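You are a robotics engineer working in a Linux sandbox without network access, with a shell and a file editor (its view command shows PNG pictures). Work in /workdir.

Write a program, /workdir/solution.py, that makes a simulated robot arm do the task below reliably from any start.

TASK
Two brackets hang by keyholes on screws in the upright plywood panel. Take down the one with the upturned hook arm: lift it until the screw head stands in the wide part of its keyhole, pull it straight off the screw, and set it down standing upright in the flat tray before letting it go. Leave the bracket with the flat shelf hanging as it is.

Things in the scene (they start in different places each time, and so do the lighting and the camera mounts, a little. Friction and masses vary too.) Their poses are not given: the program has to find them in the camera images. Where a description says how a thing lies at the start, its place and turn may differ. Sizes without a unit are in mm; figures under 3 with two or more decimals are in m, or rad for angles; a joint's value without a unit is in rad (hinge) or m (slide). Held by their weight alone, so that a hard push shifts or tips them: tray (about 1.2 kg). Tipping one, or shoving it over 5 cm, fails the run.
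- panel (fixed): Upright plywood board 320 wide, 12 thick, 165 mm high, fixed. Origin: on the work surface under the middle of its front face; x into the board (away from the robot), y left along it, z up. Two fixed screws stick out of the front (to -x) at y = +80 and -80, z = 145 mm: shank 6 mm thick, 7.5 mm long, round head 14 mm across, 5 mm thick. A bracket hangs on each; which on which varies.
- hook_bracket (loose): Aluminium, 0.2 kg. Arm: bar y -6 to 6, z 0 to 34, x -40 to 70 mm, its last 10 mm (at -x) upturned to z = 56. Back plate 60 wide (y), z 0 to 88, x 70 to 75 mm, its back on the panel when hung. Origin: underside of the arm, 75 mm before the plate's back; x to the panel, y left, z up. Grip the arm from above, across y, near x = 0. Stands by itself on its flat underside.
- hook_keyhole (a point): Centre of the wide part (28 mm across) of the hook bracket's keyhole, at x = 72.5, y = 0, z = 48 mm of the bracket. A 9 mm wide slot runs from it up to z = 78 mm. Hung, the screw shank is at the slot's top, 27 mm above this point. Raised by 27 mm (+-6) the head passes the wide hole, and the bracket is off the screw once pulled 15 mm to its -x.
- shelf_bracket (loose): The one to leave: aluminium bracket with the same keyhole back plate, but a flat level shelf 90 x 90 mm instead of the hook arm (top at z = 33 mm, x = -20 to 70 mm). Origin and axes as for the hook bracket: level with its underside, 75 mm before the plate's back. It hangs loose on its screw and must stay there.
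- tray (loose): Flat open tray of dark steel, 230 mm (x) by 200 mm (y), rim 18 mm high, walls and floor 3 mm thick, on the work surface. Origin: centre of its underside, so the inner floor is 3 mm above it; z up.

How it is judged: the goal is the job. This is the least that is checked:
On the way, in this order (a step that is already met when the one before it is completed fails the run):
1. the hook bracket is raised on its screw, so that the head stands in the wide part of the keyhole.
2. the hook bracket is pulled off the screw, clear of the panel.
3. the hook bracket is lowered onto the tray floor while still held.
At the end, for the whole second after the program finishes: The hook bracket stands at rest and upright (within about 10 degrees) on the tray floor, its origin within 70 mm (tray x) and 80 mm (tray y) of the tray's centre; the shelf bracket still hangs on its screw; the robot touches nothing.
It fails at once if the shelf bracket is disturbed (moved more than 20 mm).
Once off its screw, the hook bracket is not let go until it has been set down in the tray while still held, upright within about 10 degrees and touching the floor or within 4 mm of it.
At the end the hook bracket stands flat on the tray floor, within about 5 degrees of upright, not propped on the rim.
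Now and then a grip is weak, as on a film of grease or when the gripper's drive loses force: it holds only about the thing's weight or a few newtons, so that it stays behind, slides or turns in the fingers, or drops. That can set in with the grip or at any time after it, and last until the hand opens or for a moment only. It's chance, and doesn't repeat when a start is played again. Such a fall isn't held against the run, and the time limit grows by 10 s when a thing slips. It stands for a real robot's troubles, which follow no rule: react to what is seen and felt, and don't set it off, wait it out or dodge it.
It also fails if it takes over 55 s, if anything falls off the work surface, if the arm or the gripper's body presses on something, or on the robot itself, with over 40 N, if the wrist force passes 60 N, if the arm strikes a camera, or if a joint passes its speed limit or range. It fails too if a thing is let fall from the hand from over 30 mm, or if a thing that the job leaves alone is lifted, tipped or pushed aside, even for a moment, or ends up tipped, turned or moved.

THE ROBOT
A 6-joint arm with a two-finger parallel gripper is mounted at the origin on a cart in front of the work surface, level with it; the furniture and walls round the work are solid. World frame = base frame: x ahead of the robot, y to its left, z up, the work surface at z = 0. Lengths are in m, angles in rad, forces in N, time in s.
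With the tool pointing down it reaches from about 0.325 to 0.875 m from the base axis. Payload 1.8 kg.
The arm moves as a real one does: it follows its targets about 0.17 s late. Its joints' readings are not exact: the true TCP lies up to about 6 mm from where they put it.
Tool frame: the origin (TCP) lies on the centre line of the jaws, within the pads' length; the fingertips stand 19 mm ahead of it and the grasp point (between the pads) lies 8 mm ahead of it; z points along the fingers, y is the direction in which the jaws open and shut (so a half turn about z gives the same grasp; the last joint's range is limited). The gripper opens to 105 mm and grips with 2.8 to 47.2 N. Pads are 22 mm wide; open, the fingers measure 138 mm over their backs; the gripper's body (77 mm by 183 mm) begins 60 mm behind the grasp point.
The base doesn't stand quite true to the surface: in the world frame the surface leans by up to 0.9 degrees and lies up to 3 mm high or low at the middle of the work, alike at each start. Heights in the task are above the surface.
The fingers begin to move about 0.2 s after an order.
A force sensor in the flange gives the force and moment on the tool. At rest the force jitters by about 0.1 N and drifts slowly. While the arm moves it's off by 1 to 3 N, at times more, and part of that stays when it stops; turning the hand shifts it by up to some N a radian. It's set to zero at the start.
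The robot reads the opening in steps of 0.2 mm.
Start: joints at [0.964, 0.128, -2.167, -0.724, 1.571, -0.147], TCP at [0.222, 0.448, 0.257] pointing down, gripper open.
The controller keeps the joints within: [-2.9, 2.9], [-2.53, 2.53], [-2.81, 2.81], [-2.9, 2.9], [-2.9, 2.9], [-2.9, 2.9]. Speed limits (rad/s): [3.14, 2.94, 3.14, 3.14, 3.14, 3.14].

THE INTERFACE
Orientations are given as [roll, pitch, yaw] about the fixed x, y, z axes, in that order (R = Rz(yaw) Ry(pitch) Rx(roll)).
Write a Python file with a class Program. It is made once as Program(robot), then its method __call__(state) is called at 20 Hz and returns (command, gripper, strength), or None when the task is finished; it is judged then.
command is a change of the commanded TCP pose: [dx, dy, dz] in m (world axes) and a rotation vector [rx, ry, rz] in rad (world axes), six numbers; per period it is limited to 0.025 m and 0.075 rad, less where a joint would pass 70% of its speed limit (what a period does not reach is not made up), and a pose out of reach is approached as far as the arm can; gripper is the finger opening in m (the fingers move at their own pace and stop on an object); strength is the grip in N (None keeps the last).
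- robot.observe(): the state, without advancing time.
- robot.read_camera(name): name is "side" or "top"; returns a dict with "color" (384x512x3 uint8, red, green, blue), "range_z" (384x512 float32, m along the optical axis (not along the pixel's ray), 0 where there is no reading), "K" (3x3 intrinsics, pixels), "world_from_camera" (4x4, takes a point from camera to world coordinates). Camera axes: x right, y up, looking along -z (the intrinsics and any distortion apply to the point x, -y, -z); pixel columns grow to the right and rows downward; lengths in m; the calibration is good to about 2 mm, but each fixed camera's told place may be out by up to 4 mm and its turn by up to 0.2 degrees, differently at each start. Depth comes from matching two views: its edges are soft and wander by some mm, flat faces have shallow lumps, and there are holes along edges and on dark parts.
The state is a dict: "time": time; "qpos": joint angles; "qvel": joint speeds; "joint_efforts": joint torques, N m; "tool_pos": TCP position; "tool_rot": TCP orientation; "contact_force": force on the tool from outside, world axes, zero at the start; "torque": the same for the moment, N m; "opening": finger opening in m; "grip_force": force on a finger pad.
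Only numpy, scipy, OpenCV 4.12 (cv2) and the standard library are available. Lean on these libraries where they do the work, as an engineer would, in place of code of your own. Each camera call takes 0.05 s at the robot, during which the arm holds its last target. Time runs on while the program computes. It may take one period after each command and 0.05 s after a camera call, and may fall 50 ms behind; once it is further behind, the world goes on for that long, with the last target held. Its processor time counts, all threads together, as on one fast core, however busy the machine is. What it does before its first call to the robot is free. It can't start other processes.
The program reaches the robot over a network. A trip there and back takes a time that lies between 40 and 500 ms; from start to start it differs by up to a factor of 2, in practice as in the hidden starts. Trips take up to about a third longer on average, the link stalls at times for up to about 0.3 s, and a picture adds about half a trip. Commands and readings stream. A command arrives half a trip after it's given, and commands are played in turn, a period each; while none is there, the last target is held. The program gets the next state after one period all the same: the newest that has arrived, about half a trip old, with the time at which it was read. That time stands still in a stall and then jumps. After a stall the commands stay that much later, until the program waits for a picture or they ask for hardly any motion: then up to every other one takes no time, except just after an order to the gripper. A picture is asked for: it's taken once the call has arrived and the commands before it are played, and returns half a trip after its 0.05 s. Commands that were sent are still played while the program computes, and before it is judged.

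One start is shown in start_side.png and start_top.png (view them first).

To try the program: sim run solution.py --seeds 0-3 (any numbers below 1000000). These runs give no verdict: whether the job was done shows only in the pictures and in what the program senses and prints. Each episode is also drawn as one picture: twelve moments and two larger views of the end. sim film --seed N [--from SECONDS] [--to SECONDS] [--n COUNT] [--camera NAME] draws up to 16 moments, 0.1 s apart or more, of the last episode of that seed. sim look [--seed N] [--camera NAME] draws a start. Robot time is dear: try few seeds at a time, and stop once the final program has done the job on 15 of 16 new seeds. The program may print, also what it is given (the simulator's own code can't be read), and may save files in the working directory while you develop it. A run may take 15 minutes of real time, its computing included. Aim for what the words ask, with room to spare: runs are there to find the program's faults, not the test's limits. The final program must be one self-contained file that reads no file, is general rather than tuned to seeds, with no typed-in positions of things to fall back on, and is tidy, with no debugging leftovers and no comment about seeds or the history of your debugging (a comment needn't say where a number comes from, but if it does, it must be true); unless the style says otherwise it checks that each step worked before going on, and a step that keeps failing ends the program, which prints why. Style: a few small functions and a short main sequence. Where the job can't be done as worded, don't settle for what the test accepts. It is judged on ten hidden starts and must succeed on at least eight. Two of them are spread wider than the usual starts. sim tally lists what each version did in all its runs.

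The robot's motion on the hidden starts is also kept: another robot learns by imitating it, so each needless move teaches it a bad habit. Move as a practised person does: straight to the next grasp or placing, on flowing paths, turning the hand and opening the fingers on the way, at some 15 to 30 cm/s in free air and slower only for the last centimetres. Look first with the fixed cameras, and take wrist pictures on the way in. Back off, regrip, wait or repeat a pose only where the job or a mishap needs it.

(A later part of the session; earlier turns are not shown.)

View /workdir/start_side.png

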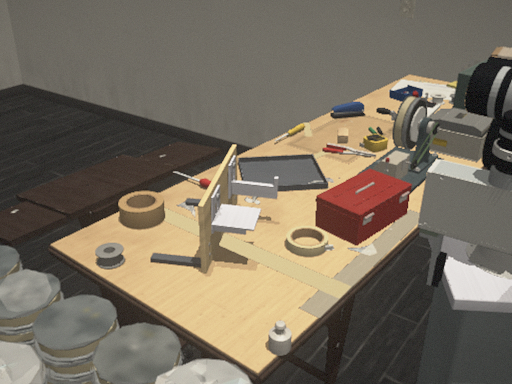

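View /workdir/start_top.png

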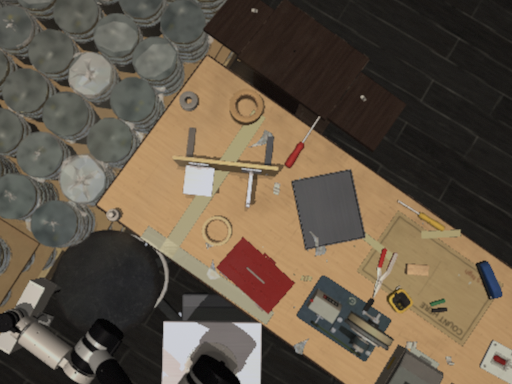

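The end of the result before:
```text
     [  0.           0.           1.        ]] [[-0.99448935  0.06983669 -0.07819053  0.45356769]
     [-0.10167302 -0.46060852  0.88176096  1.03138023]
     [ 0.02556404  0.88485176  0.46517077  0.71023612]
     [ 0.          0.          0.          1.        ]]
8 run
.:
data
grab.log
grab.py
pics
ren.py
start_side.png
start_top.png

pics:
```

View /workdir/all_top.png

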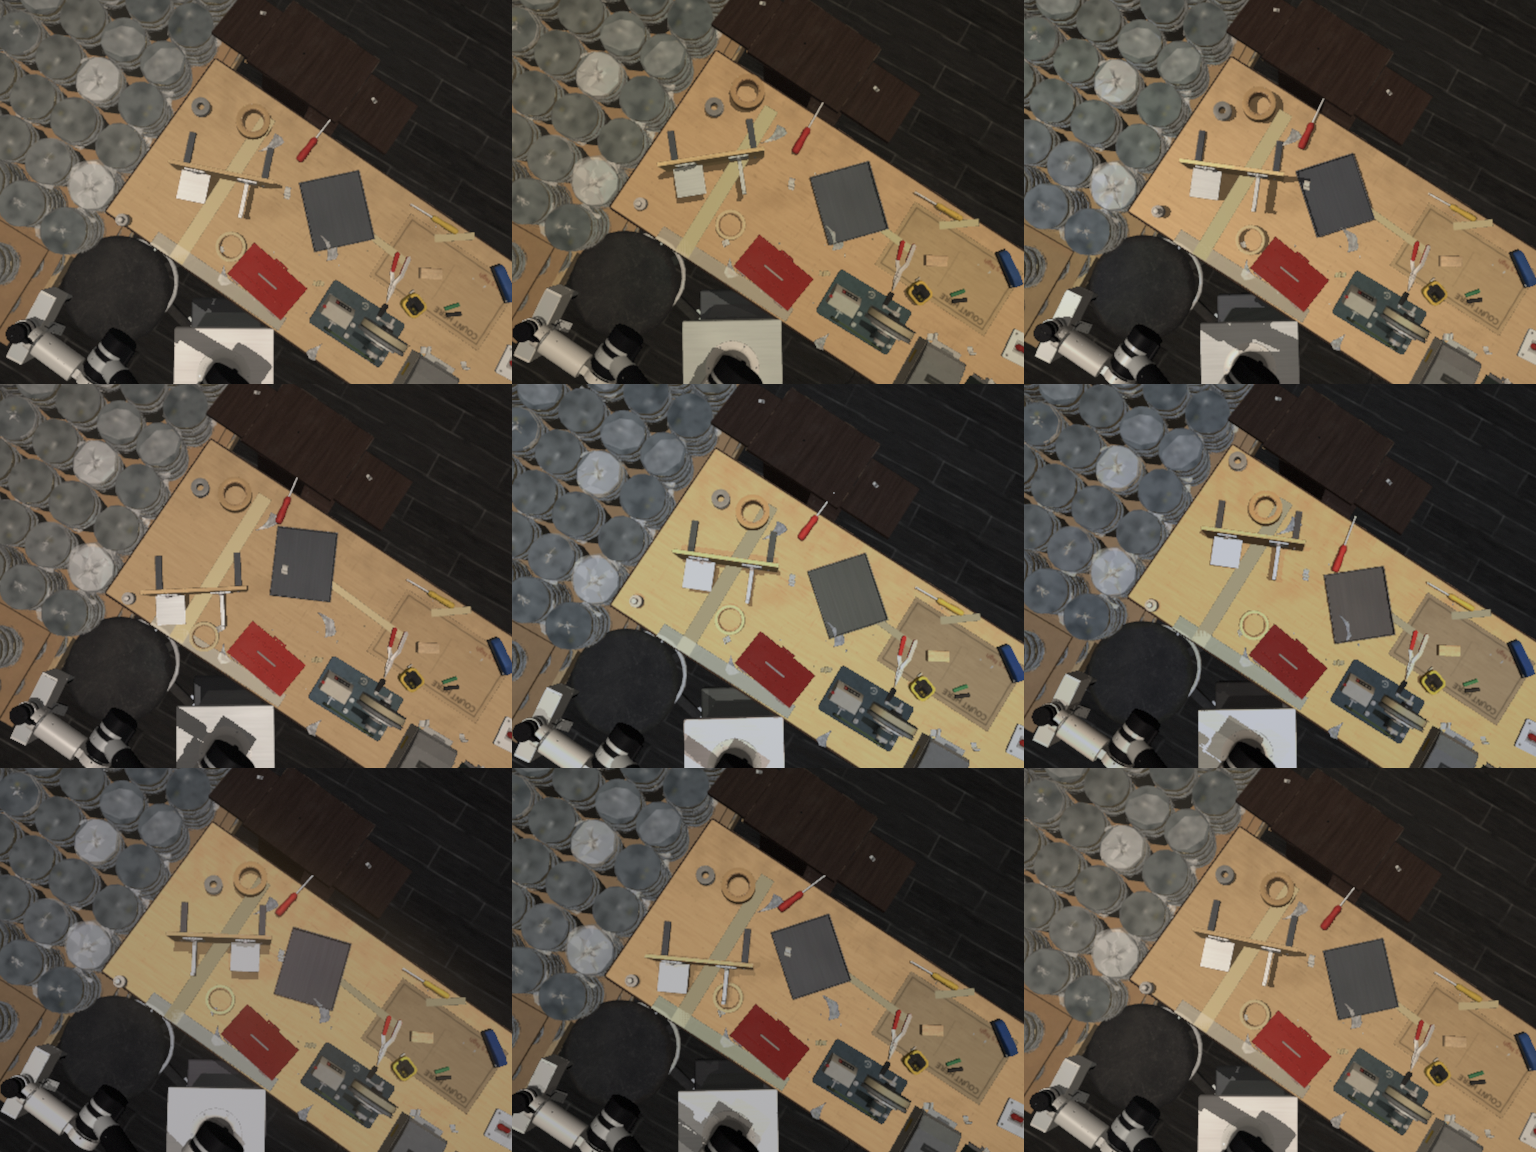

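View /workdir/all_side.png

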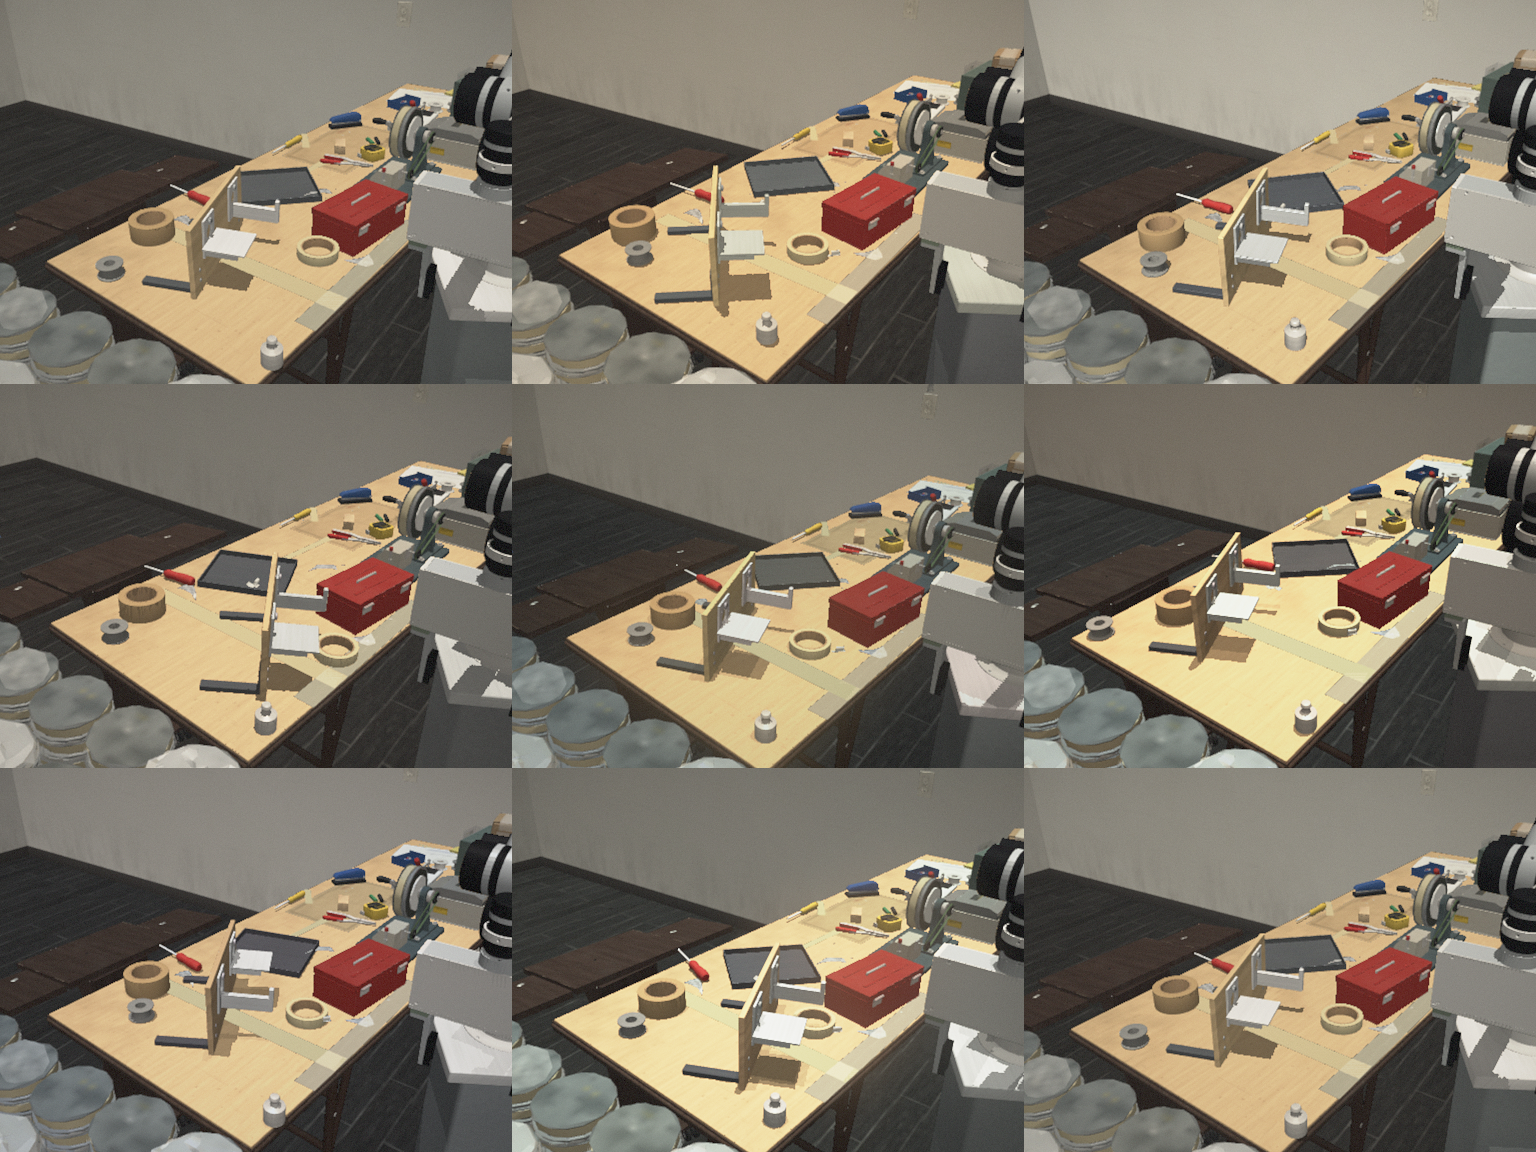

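```bash
cd /workdir; cat > v2.py <<'E'
import pickle,cv2,numpy as np
def cloud(f):
    z=f['range_z'];K=f['K'];T=f['world_from_camera']
    v,u=np.indices(z.shape)
    p=np.stack([(u-K[0,2])/K[0,0]*z,-(v-K[1,2])/K[1,1]*z,-z],-1)
    P=p@T[:3,:3].T+T[:3,3]; P[z==0]=np.nan
    return P
if __name__=='__main__':
  for n,sl in(('top',np.s_[110:270,130:390]),('side',np.s_[140:320,120:380])):
    rows=[]
    for i in(0,3,6):
        f=pickle.load(open(f'data/s{i}.pkl','rb'))['f']
        P=cloud(f[0][n])[...,2]
        print(np.nanmedian(abs(P-cloud(f[1][n])[...,2])[sl]))
        c=cv2.applyColorMap(np.clip((np.nan_to_num(P)+.02)/.2*255,0,255).astype('u1'),cv2.COLORMAP_TURBO);c[np.isnan(P)]=0
        rows.append(cv2.resize(np.hstack([f[0][n]['color'][...,::-1][sl],c[sl]]),None,fx=3,fy=3,interpolation=cv2.INTER_NEAREST))
    cv2.imwrite(f'd_{n}.png',np.vstack(rows))
E
python3 v2.py
```

View /workdir/d_top.png

View /workdir/d_side.png

```text
0.004968319472755889
0.004955580214364597
0.005070913831836332
0.0024467823026111946
0.002304912354770816
0.002425897108587649
```

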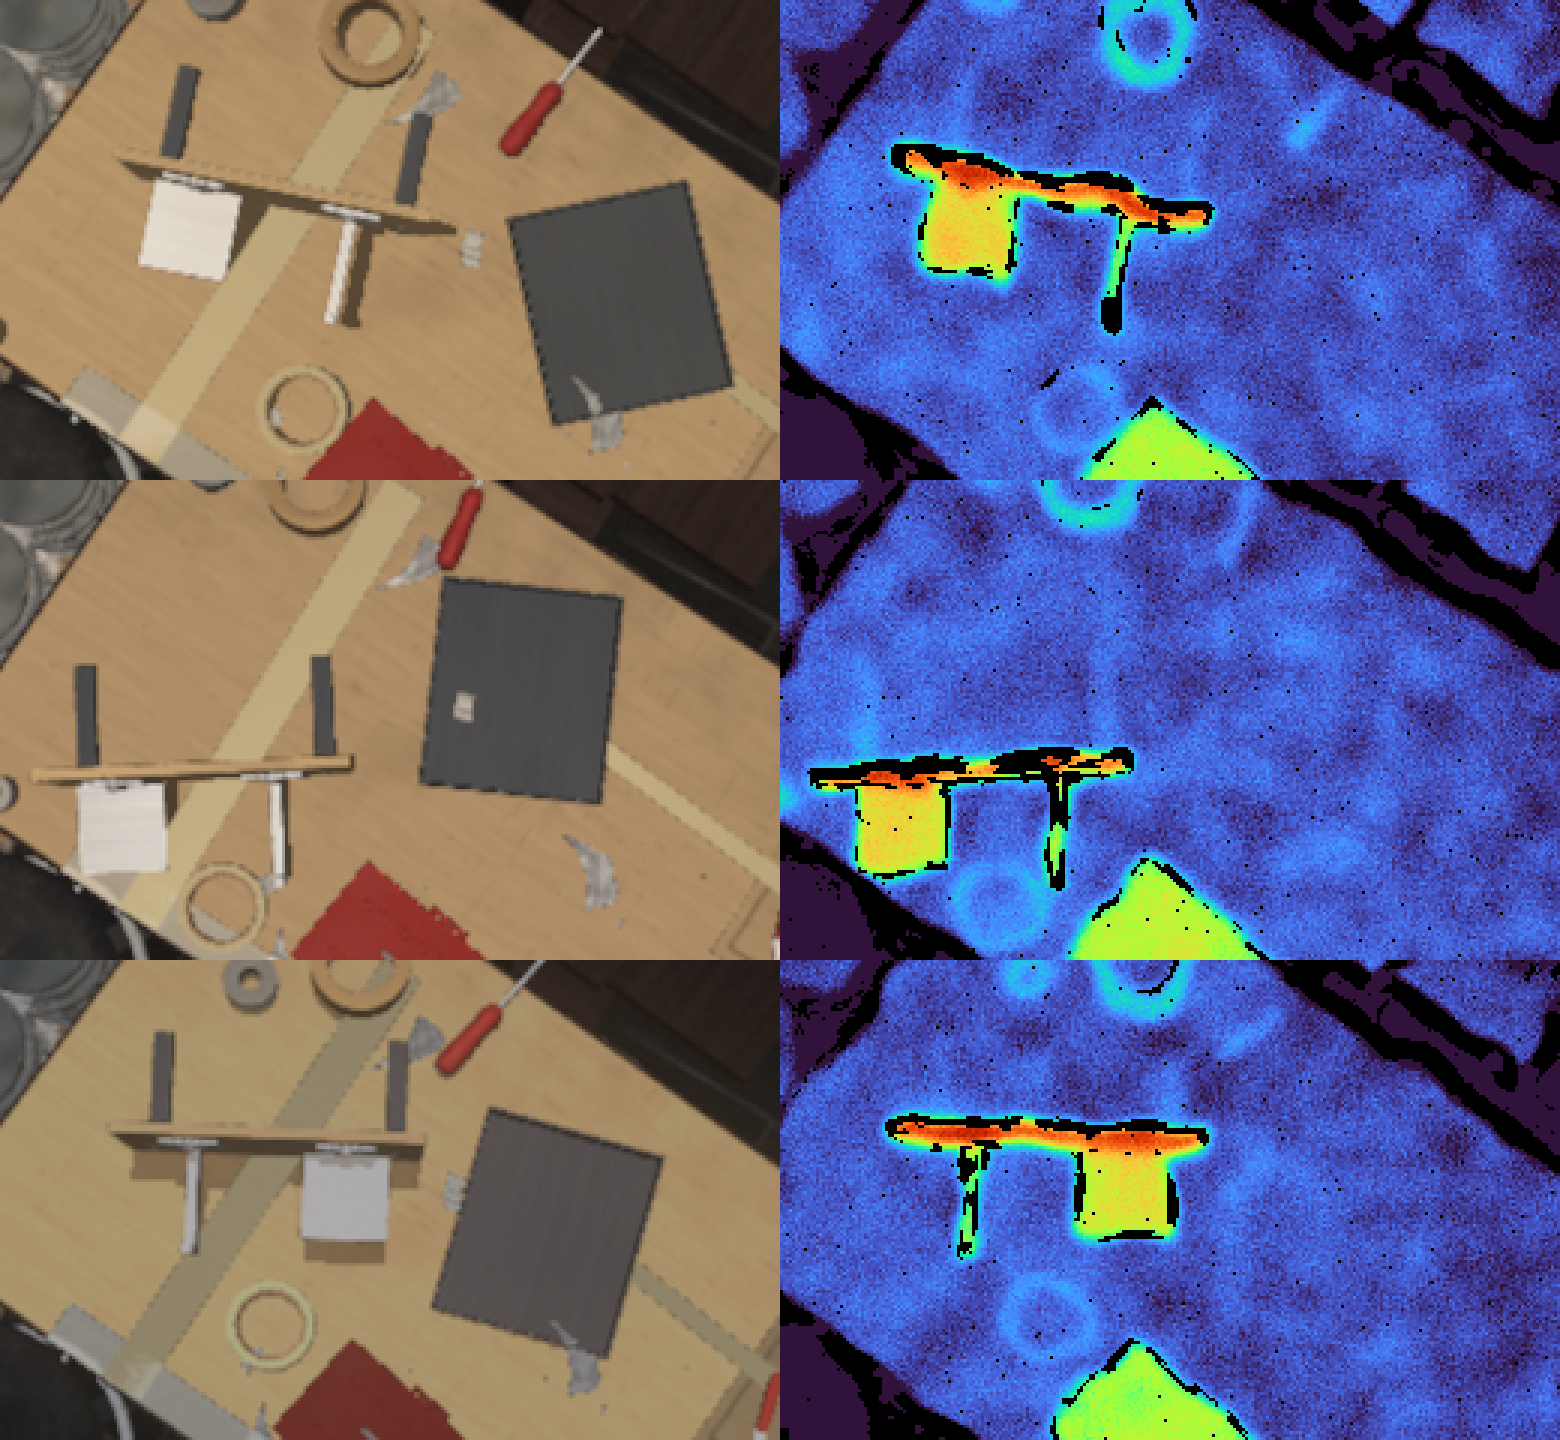

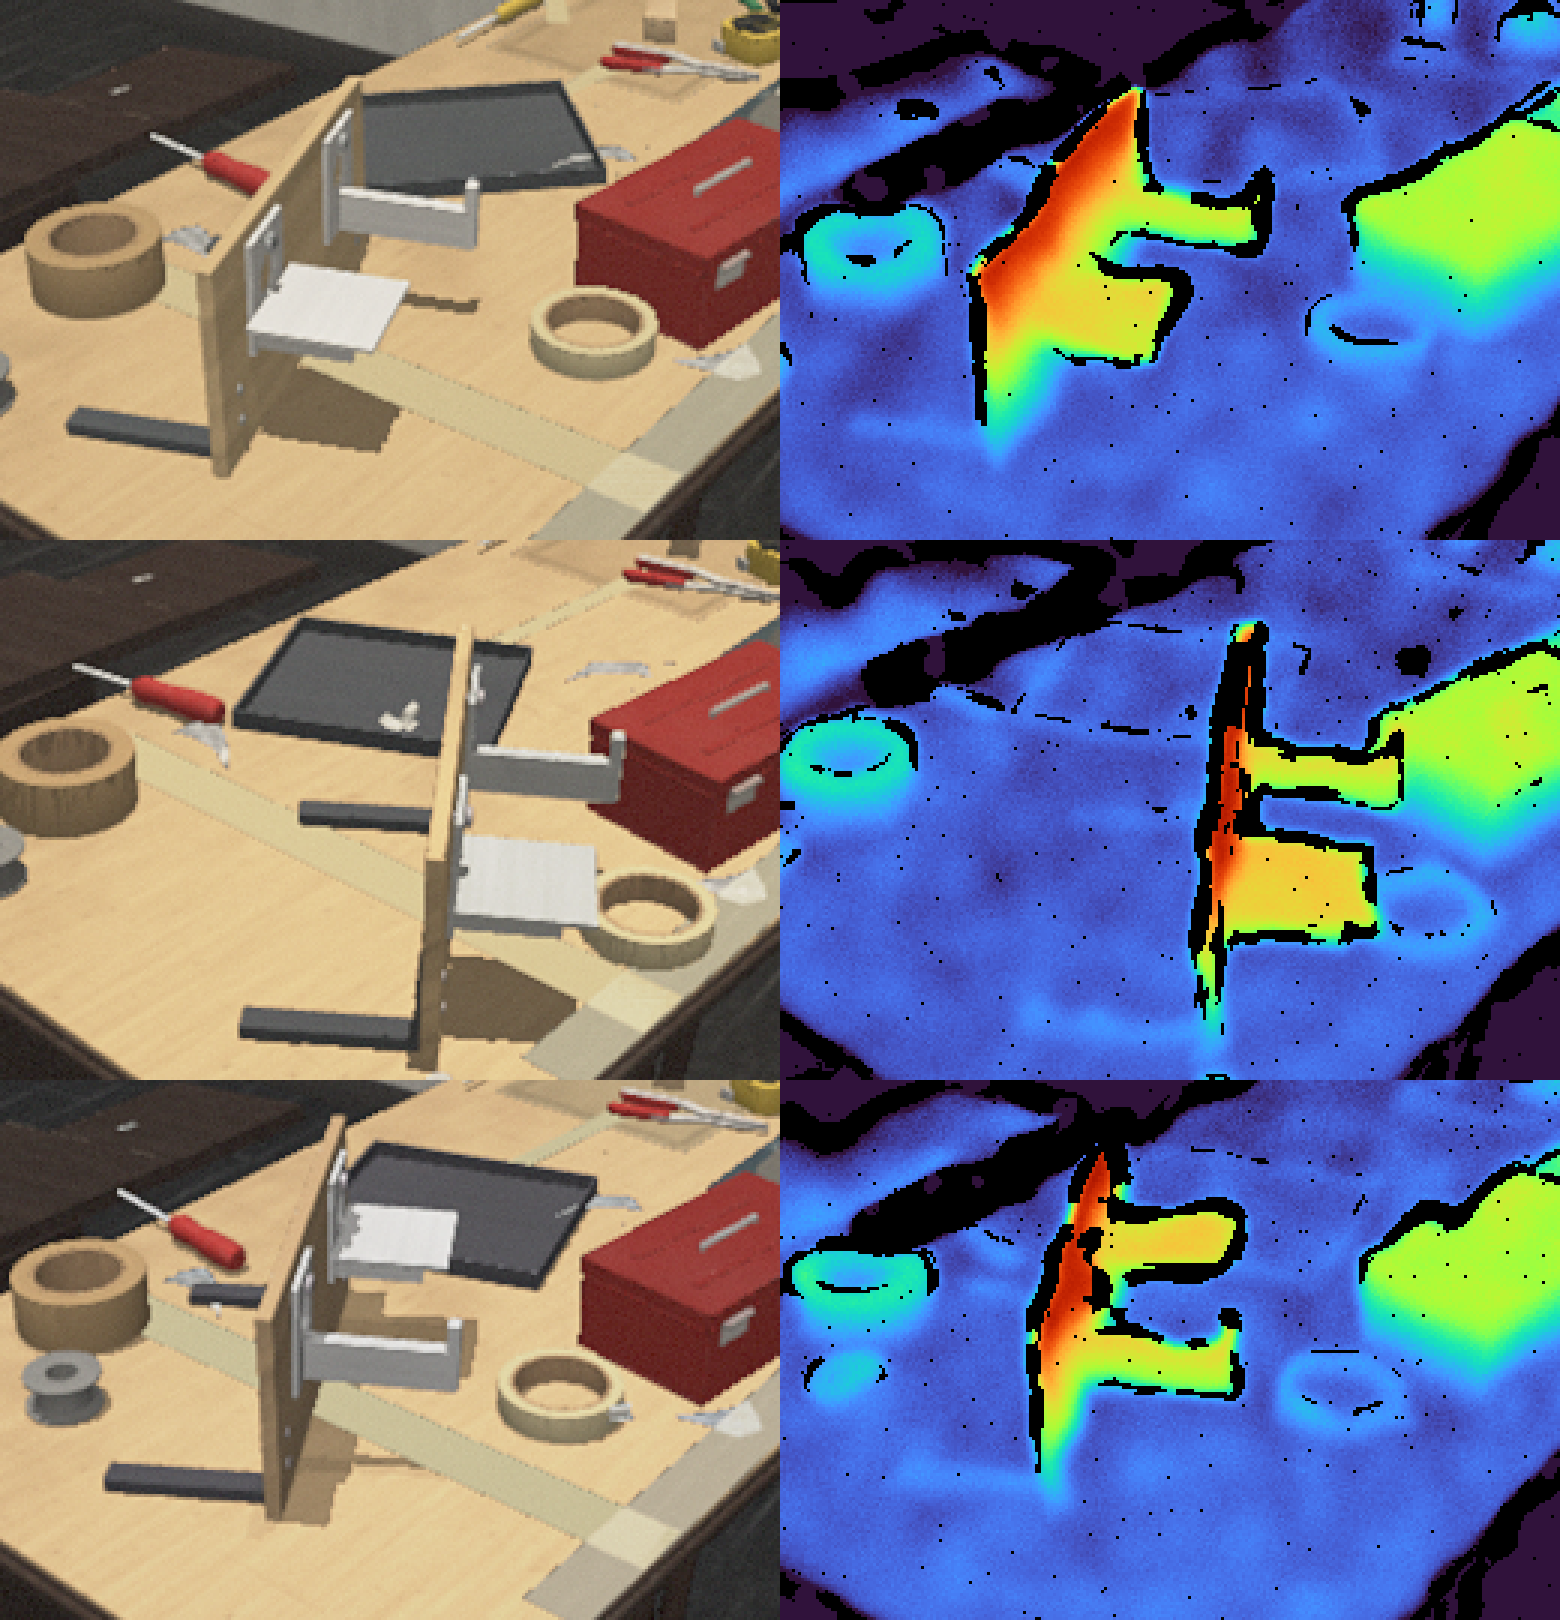

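```bash
cd /workdir; cat > v3.py <<'E'
from v2 import *
rows=[]
for i in range(8):
    fs=pickle.load(open(f'data/s{i}.pkl','rb'))['f']
    out=[]
    for n in('top','side'):
      for f in fs[:2]:
        P=cloud(f[n]).reshape(-1,3);P=P[np.isfinite(P[:,2])]
        r=np.hypot(P[:,0],P[:,1]);P=P[(abs(P[:,2])<.03)&(r>.3)&(r<.9)]
        A=np.c_[P[:,:2]-[.55,0],np.ones(len(P))];k=np.ones(len(P),bool)
        for t in(.012,.008,.008,.008):
            c=np.linalg.lstsq(A[k],P[k,2],rcond=None)[0];k=abs(A@c-P[:,2])<t
        out.append(np.round(c*1000,1))
    print(i,*out)
    r=[]
    for n,sl in(('top',np.s_[100:280,130:390]),('side',np.s_[140:320,120:380])):
        c=fs[0][n]['color'][sl].astype('f4')
        g=np.clip((c[...,2]+1)/(c[...,0]+1),0,1)
        r+=[c[...,::-1].astype('u1'),cv2.applyColorMap((g*255).astype('u1'),cv2.COLORMAP_TURBO),cv2.applyColorMap(c[...,2].astype('u1'),cv2.COLORMAP_TURBO)]
    rows.append(np.hstack(r))
cv2.imwrite('m.png',np.vstack(rows))
E
python3 v3.py
```

View /workdir/m.png

```text
0 [-5.8 10.6 -0.2] [-7.9 12.1  0.1] [-12.6  11.1   1.2] [-11.6  10.7   1.3]
1 [-4.6 12.4 -6.9] [-4.7 11.4 -7.6] [-9.6  9.2  4. ] [-9.4  8.1  4.8]
2 [-4.  12.1 -1.9] [-4.6 12.6 -2. ] [-4.3 13.1 -3.7] [-7.6 11.6 -3.4]
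3 [-5.   8.8  0.7] [-6.2 10.1  1.4] [-8.1  6.4  1.7] [-8.   8.   1.8]
4 [-10.6  11.7   4.1] [-8.3 11.6  4.2] [-9.4  8.2 -0.1] [-12.1   8.9   0.6]
5 [-7.8 11.   0.1] [-6.6 10.5  0.3] [-9.3 10.6  1.9] [-10.8  11.4   1.5]
6 [-2.1  8.4 -1.2] [-0.8  7.6 -1.7] [-8.1 10.   3.4] [-6.1  8.2  3.6]
7 [-1.1 11.6  9.9] [-0.2 11.6 10.2] [-9.6  7.4  8. ] [-10.9   7.5   8. ]
```

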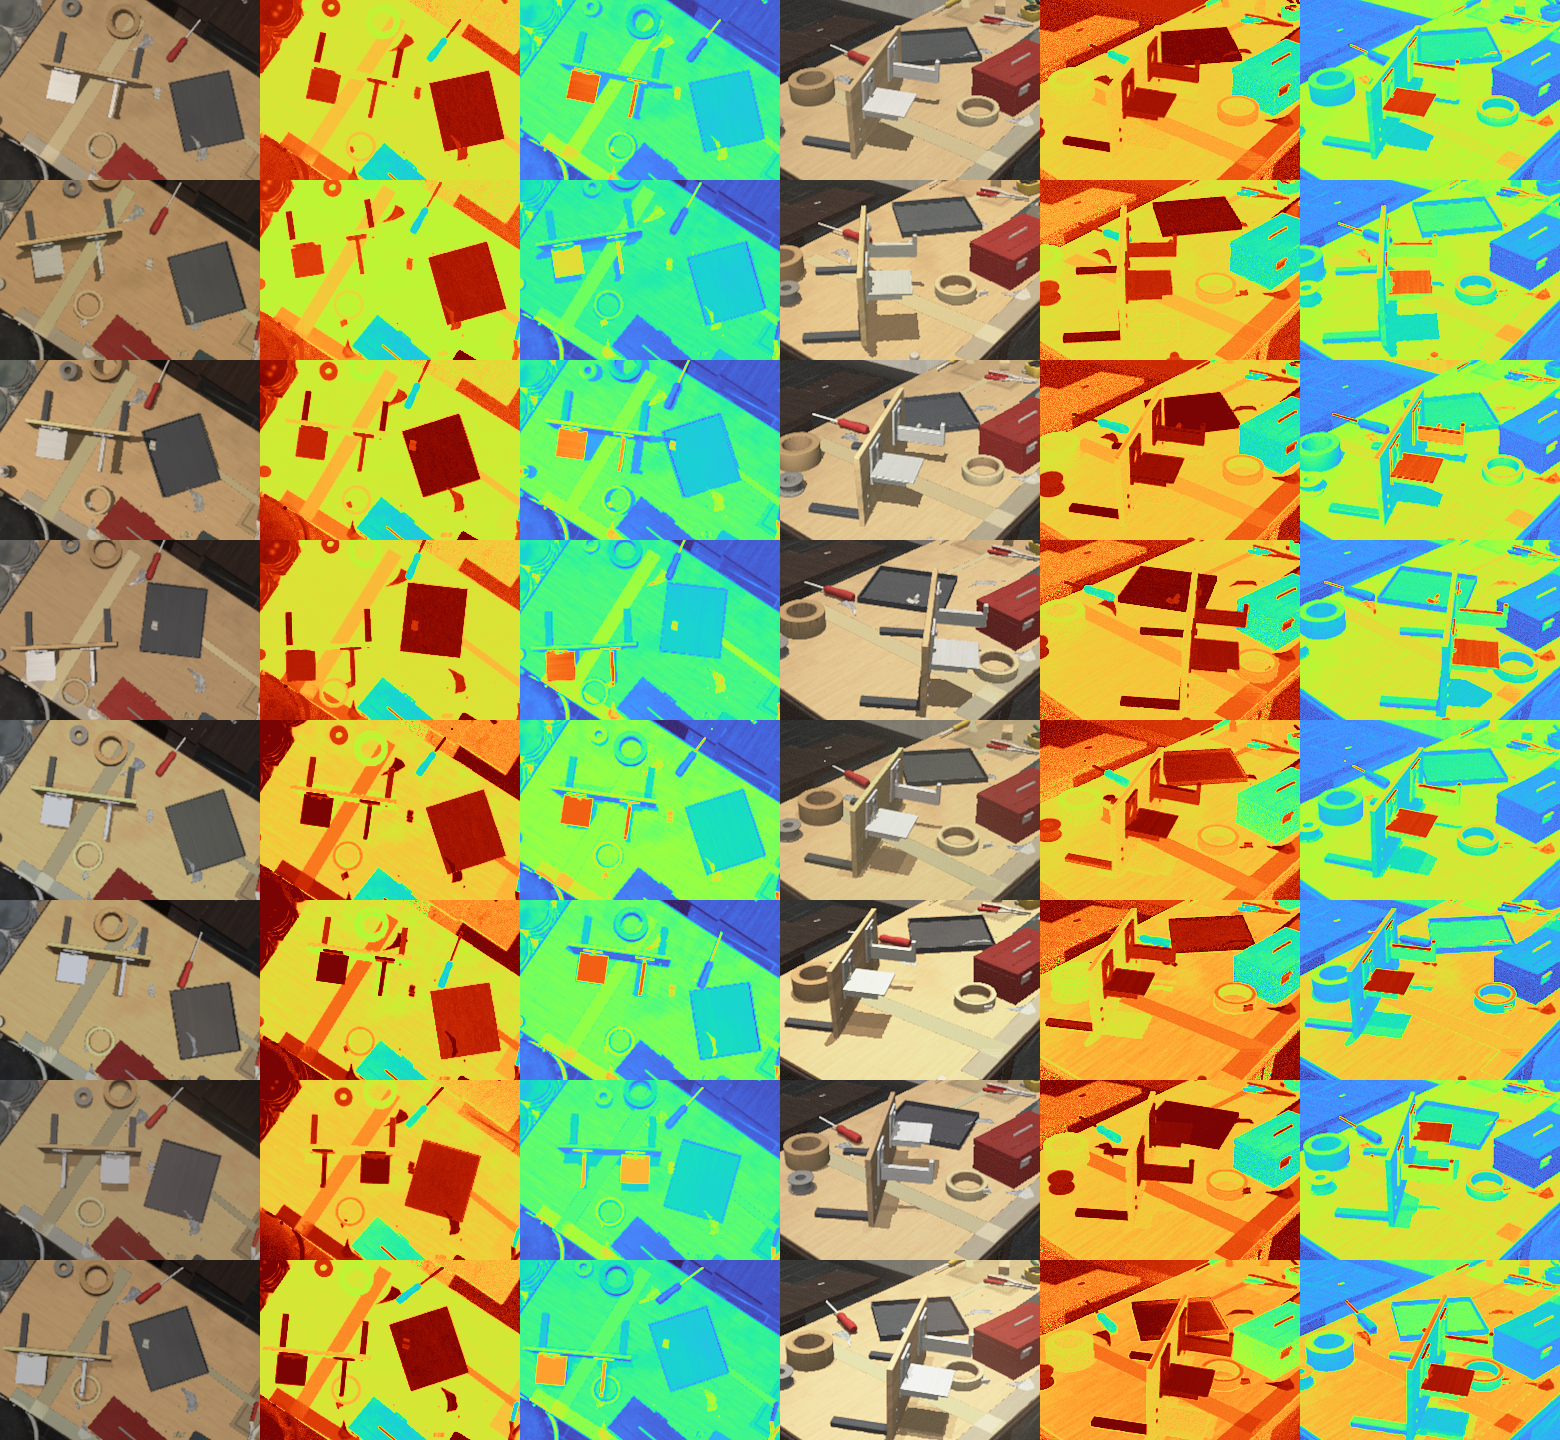

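```bash
cd /workdir; cat > per.py <<'E'
"""Take the hook bracket off its screw and stand it in the tray."""
import cv2
import numpy as np
from scipy.interpolate import BSpline
from scipy.optimize import minimize
from scipy.spatial.transform import Rotation, Slerp

cv2.setNumThreads(1)


def boxes(*extents):
    """Corners (n, 8, 3) in m of boxes given as (x0, x1, y0, y1, z0, z1) in mm."""
    return np.array([[(x, y, z) for x in e[:2] for y in e[2:4] for z in e[4:]]
                     for e in extents]) / 1000


def pose(xyz=(0, 0, 0), turn=(0, 0, 0)):
    """4x4 pose from a position and a rotation vector."""
    out = np.eye(4)
    out[:3, :3] = cv2.Rodrigues(np.array(turn, float))[0]
    out[:3, 3] = xyz
    return out


def apply(frame, points):
    return points @ frame[:3, :3].T + frame[:3, 3]


PLATE = [(70, 75, -30, 30, 0, 34), (70, 75, -30, -12, 34, 62),
         (70, 75, 12, 30, 34, 62), (70, 75, -30, 30, 62, 88)]
HOOK = boxes((-40, 70, -6, 6, 0, 34), (-40, -30, -6, 6, 34, 56), *PLATE)
SHELF = boxes((-20, 70, -45, 45, 29, 33), *PLATE)
PANEL = boxes((0, 12, -160, 160, 0, 165))
TRAY = boxes((-115, 115, -100, 100, 0, 18))
SAG = 0.031
CELL = 0.005
MAP_CORNER = np.array([0.0, -0.9])
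MAP_SHAPE = (220, 360)


class Failure(Exception):
    pass


class View:
    def __init__(self, shot):
        self.colour = shot["color"].astype(np.float32)
        self.depth, self.K = shot["range_z"], shot["K"]
        self.frame = shot["world_from_camera"]
        self.projection = self.K @ np.diag([1, -1, -1]) @ np.linalg.inv(self.frame)[:3]
        self.blueness = (self.colour[..., 2] + 1) / (self.colour[..., 0] + 1)

    def cloud(self):
        v, u = np.indices(self.depth.shape)
        z = np.where(self.depth > 0, self.depth, np.nan)
        K = self.K
        return apply(self.frame, np.dstack([(u - K[0, 2]) / K[0, 0] * z, (K[1, 2] - v) / K[1, 1] * z, -z]))

    def pixels(self, points):
        p = apply(self.projection, points)
        return p[..., :2] / p[..., 2:]

    def mask(self, solid):
        return fill(self.depth.shape, self.pixels(solid)) > 0


def fill(shape, corner_sets):
    image = np.zeros(shape, np.uint8)
    for corners in np.rint(corner_sets * 16).astype(np.int32):
        cv2.fillConvexPoly(image, cv2.convexHull(corners), 1, shift=4)
    return image


def fit_surface(cloud):
    p = cloud[::3, ::3].reshape(-1, 3)
    reach = np.hypot(p[:, 0], p[:, 1])
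    p = p[(abs(p[:, 2]) < 0.03) & (reach > 0.3) & (reach < 0.9)]
    middle = p[:, :2].mean(0)
    terms = np.c_[p[:, :2] - middle, np.ones(len(p))]
    plane = np.zeros(3)
    for tolerance in (0.03, 0.012, 0.008, 0.008):
        near = abs(terms @ plane - p[:, 2]) < tolerance
        plane = np.linalg.lstsq(terms[near], p[near, 2], rcond=None)[0]
    surface = pose((0, 0, -middle @ plane[:2]), (plane[1], -plane[0], 0))
    return surface, apply(np.linalg.inv(surface), cloud) - (0, 0, plane[2])


def match_footprint(points, solid, yaws):
    plan = np.histogram2d(*((points[:, :2] - MAP_CORNER) / CELL + 0.5).T, bins=MAP_SHAPE,
                          range=[(0, n) for n in MAP_SHAPE])[0]
    plan = (plan > 0).astype(np.float32)
    half = int(np.linalg.norm(solid[..., :2], axis=-1).max() / CELL) + 6
    found = []
    for yaw in yaws:
        inside = fill((2 * half + 1,) * 2, apply(pose(turn=(0, 0, yaw)), solid)[..., 1::-1] / CELL + half)
        around = cv2.dilate(inside, np.ones((9, 9))) - inside
        fit = cv2.filter2D(plan, -1, np.float32(inside / inside.sum() - around / around.sum()))
        _, score, _, cell = cv2.minMaxLoc(fit)
        found.append((score, pose((*(MAP_CORNER + CELL * np.array(cell[::-1])), 0), (0, 0, yaw))))
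    return max(found, key=lambda f: f[0])


def hung(screw_y):
    return pose((0, screw_y, 0.070), (0, -SAG, 0)) @ pose((-0.075, 0, 0))


def metal_image(view, wood, metal):
    return np.clip(2 * (view.blueness - wood) / (metal - wood) - 1, -1, 1)


def fit_outline(evidence, solid_at, start, steps):
    ZOOM = 4
    crops = []
    for view, image in evidence:
        px = view.pixels(solid_at(start)).reshape(-1, 2)
        corner = px.min(0) - 15
        size = ((np.ptp(px, axis=0) + 30) * ZOOM).astype(int)
        crops.append((view, corner, cv2.warpAffine(image, ZOOM * np.c_[np.eye(2), -corner], size)))

    def cost(x):
        solid = solid_at(start + x * steps)
        total = 0
        for view, corner, crop in crops:
            inside = fill(crop.shape, (view.pixels(solid) - corner) * ZOOM)
            total -= cv2.mean(crop, inside)[0] * cv2.countNonZero(inside)
        return total / ZOOM ** 2
    n = len(start)
    best = minimize(cost, np.zeros(n), method="Nelder-Mead", options=dict(
        initial_simplex=np.vstack([np.zeros(n), np.eye(n)]), xatol=0.03, fatol=1, maxfev=60 * n))
    return start + best.x * steps, -best.fun


def survey(top):
    surface, cloud = fit_surface(top.cloud())
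    height = cloud[..., 2]
    tall = cloud[(height > 0.06) & (height < 0.2)]
    options = []
    for y in (0.08, -0.08):
        brackets = np.vstack([apply(hung(y), HOOK), apply(hung(-y), SHELF)])
        options.append((*match_footprint(tall, np.vstack([PANEL, brackets]), np.radians(np.arange(-48, 49, 4))), y, brackets))
    print([round(o[0],2) for o in options])
    score, panel, y, brackets = max(options, key=lambda o: o[0])
    panel = surface @ panel
    flat = abs(height) < 0.03
    shelf = top.mask(apply(panel @ hung(-y), SHELF[:1]))
    wood, metal = np.median(top.blueness[flat]), np.median(top.blueness[shelf])
    grey = metal_image(top, wood, metal)
    at = lambda x: panel @ pose((x[0], x[1], 0), (0, 0, x[2]))
    x, s = fit_outline([(top, grey)], lambda x: apply(at(x), brackets), np.zeros(3), np.array([.005, .005, .03]))
    dark = top.colour[..., 0] < 0.7 * np.median(top.colour[..., 0][flat])
    ts, tray = match_footprint(cloud[flat & dark & (grey > 0)], TRAY, np.radians(np.arange(-90, 90, 6)))
    print(wood, metal, x.round(4), s, ts)
    return at(x), y, surface @ tray
E
cat > t1.py <<'E'
from per import *
import pickle,time
def draw(im,view,solid,sl,Z,col):
    m=fill(im.shape[:2],(view.pixels(solid)-[sl[1].start,sl[0].start]+.5)*Z-.5)
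    cv2.drawContours(im,cv2.findContours(m,cv2.RETR_LIST,cv2.CHAIN_APPROX_NONE)[0],-1,col,1)
if __name__=='__main__':
  rows=[]
  for i in range(8):
    f=pickle.load(open(f'data/s{i}.pkl','rb'))['f'][0]
    t=time.process_time();top=View(f['top']);P,y,T=survey(top);print(i,'t',round(time.process_time()-t,3),P[:3,3].round(3),np.degrees(np.arctan2(P[1,0],P[0,0])).round(1),y,T[:3,3].round(3))
    r=[]
    for n,sl in(('top',np.s_[130:260,130:390]),('side',np.s_[150:280,120:380])):
        v=View(f[n]);im=cv2.resize(f[n]['color'][sl][...,::-1],None,fx=3,fy=3,interpolation=cv2.INTER_CUBIC)
        for s,c in((apply(P@hung(y),HOOK),(0,0,255)),(apply(P@hung(-y),SHELF),(255,0,0)),(apply(T,TRAY),(0,255,0))): draw(im,v,s,sl,3,c)
        r.append(im)
    rows.append(np.hstack(r))
  cv2.imwrite('a.png',np.vstack(rows[:4]));cv2.imwrite('b.png',np.vstack(rows[4:]))
E
OMP_NUM_THREADS=1 python3 t1.py
```

View /workdir/a.png

View /workdir/b.png

```text
[0.58, 0.76]
0.63414633 0.8977778 [ 0.0009 -0.0037  0.015 ] 1019.8557005962066 0.9373335838317871
0 t 0.773 [0.635 0.006 0.001] -11.1 -0.08 [ 0.53  -0.365 -0.002]
[0.55, 0.62]
0.59574467 0.85164833 [ 0.0028 -0.006  -0.0032] 1068.3657094492228 0.9215340614318848
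1 t 0.696 [0.654 0.05  0.002] 7.8 -0.08 [ 0.52  -0.385 -0.002]
[0.55, 0.72]
0.6086956 0.8995215 [-0.0003 -0.007  -0.0232] 1010.9775455005583 0.929714024066925
2 t 0.834 [0.639 0.033 0.002] -9.3 -0.08 [ 0.56  -0.295 -0.001]
[0.57, 0.65]
0.63829786 0.923445 [ 0.0011 -0.0038  0.0356] 998.3043780367005 0.9409481287002563
3 t 0.746 [0.516 0.076 0.002] 2.0 -0.08 [ 0.61  -0.27  -0.001]
[0.56, 0.73]
0.725 1.0357143 [ 0.0025 -0.0063 -0.0281] 927.8804900324176 0.9274276494979858
4 t 0.721 [0.637 0.003 0.001] -9.6 -0.08 [ 0.525 -0.38  -0.003]
[0.56, 0.68]
0.725 1.0628272 [-0.0039 -0.0052 -0.0155] 892.9820762781601 0.8978976011276245
5 t 0.759 [ 0.69  -0.035  0.   ] -8.9 -0.08 [ 0.485 -0.375 -0.002]
[0.78, 0.6]
0.68085104 0.99421966 [-0.0024 -0.0029 -0.0209] 882.9883002468268 0.9174612164497375
6 t 0.825 [ 0.628 -0.008  0.001] -1.2 0.08 [ 0.55  -0.31  -0.001]
[0.57, 0.74]
0.6666667 1.0111111 [ 0.0012 -0.0036  0.0314] 968.9775955890073 0.9379855990409851
7 t 0.794 [0.556 0.071 0.003] -6.2 -0.08 [ 0.58  -0.275 -0.001]
```

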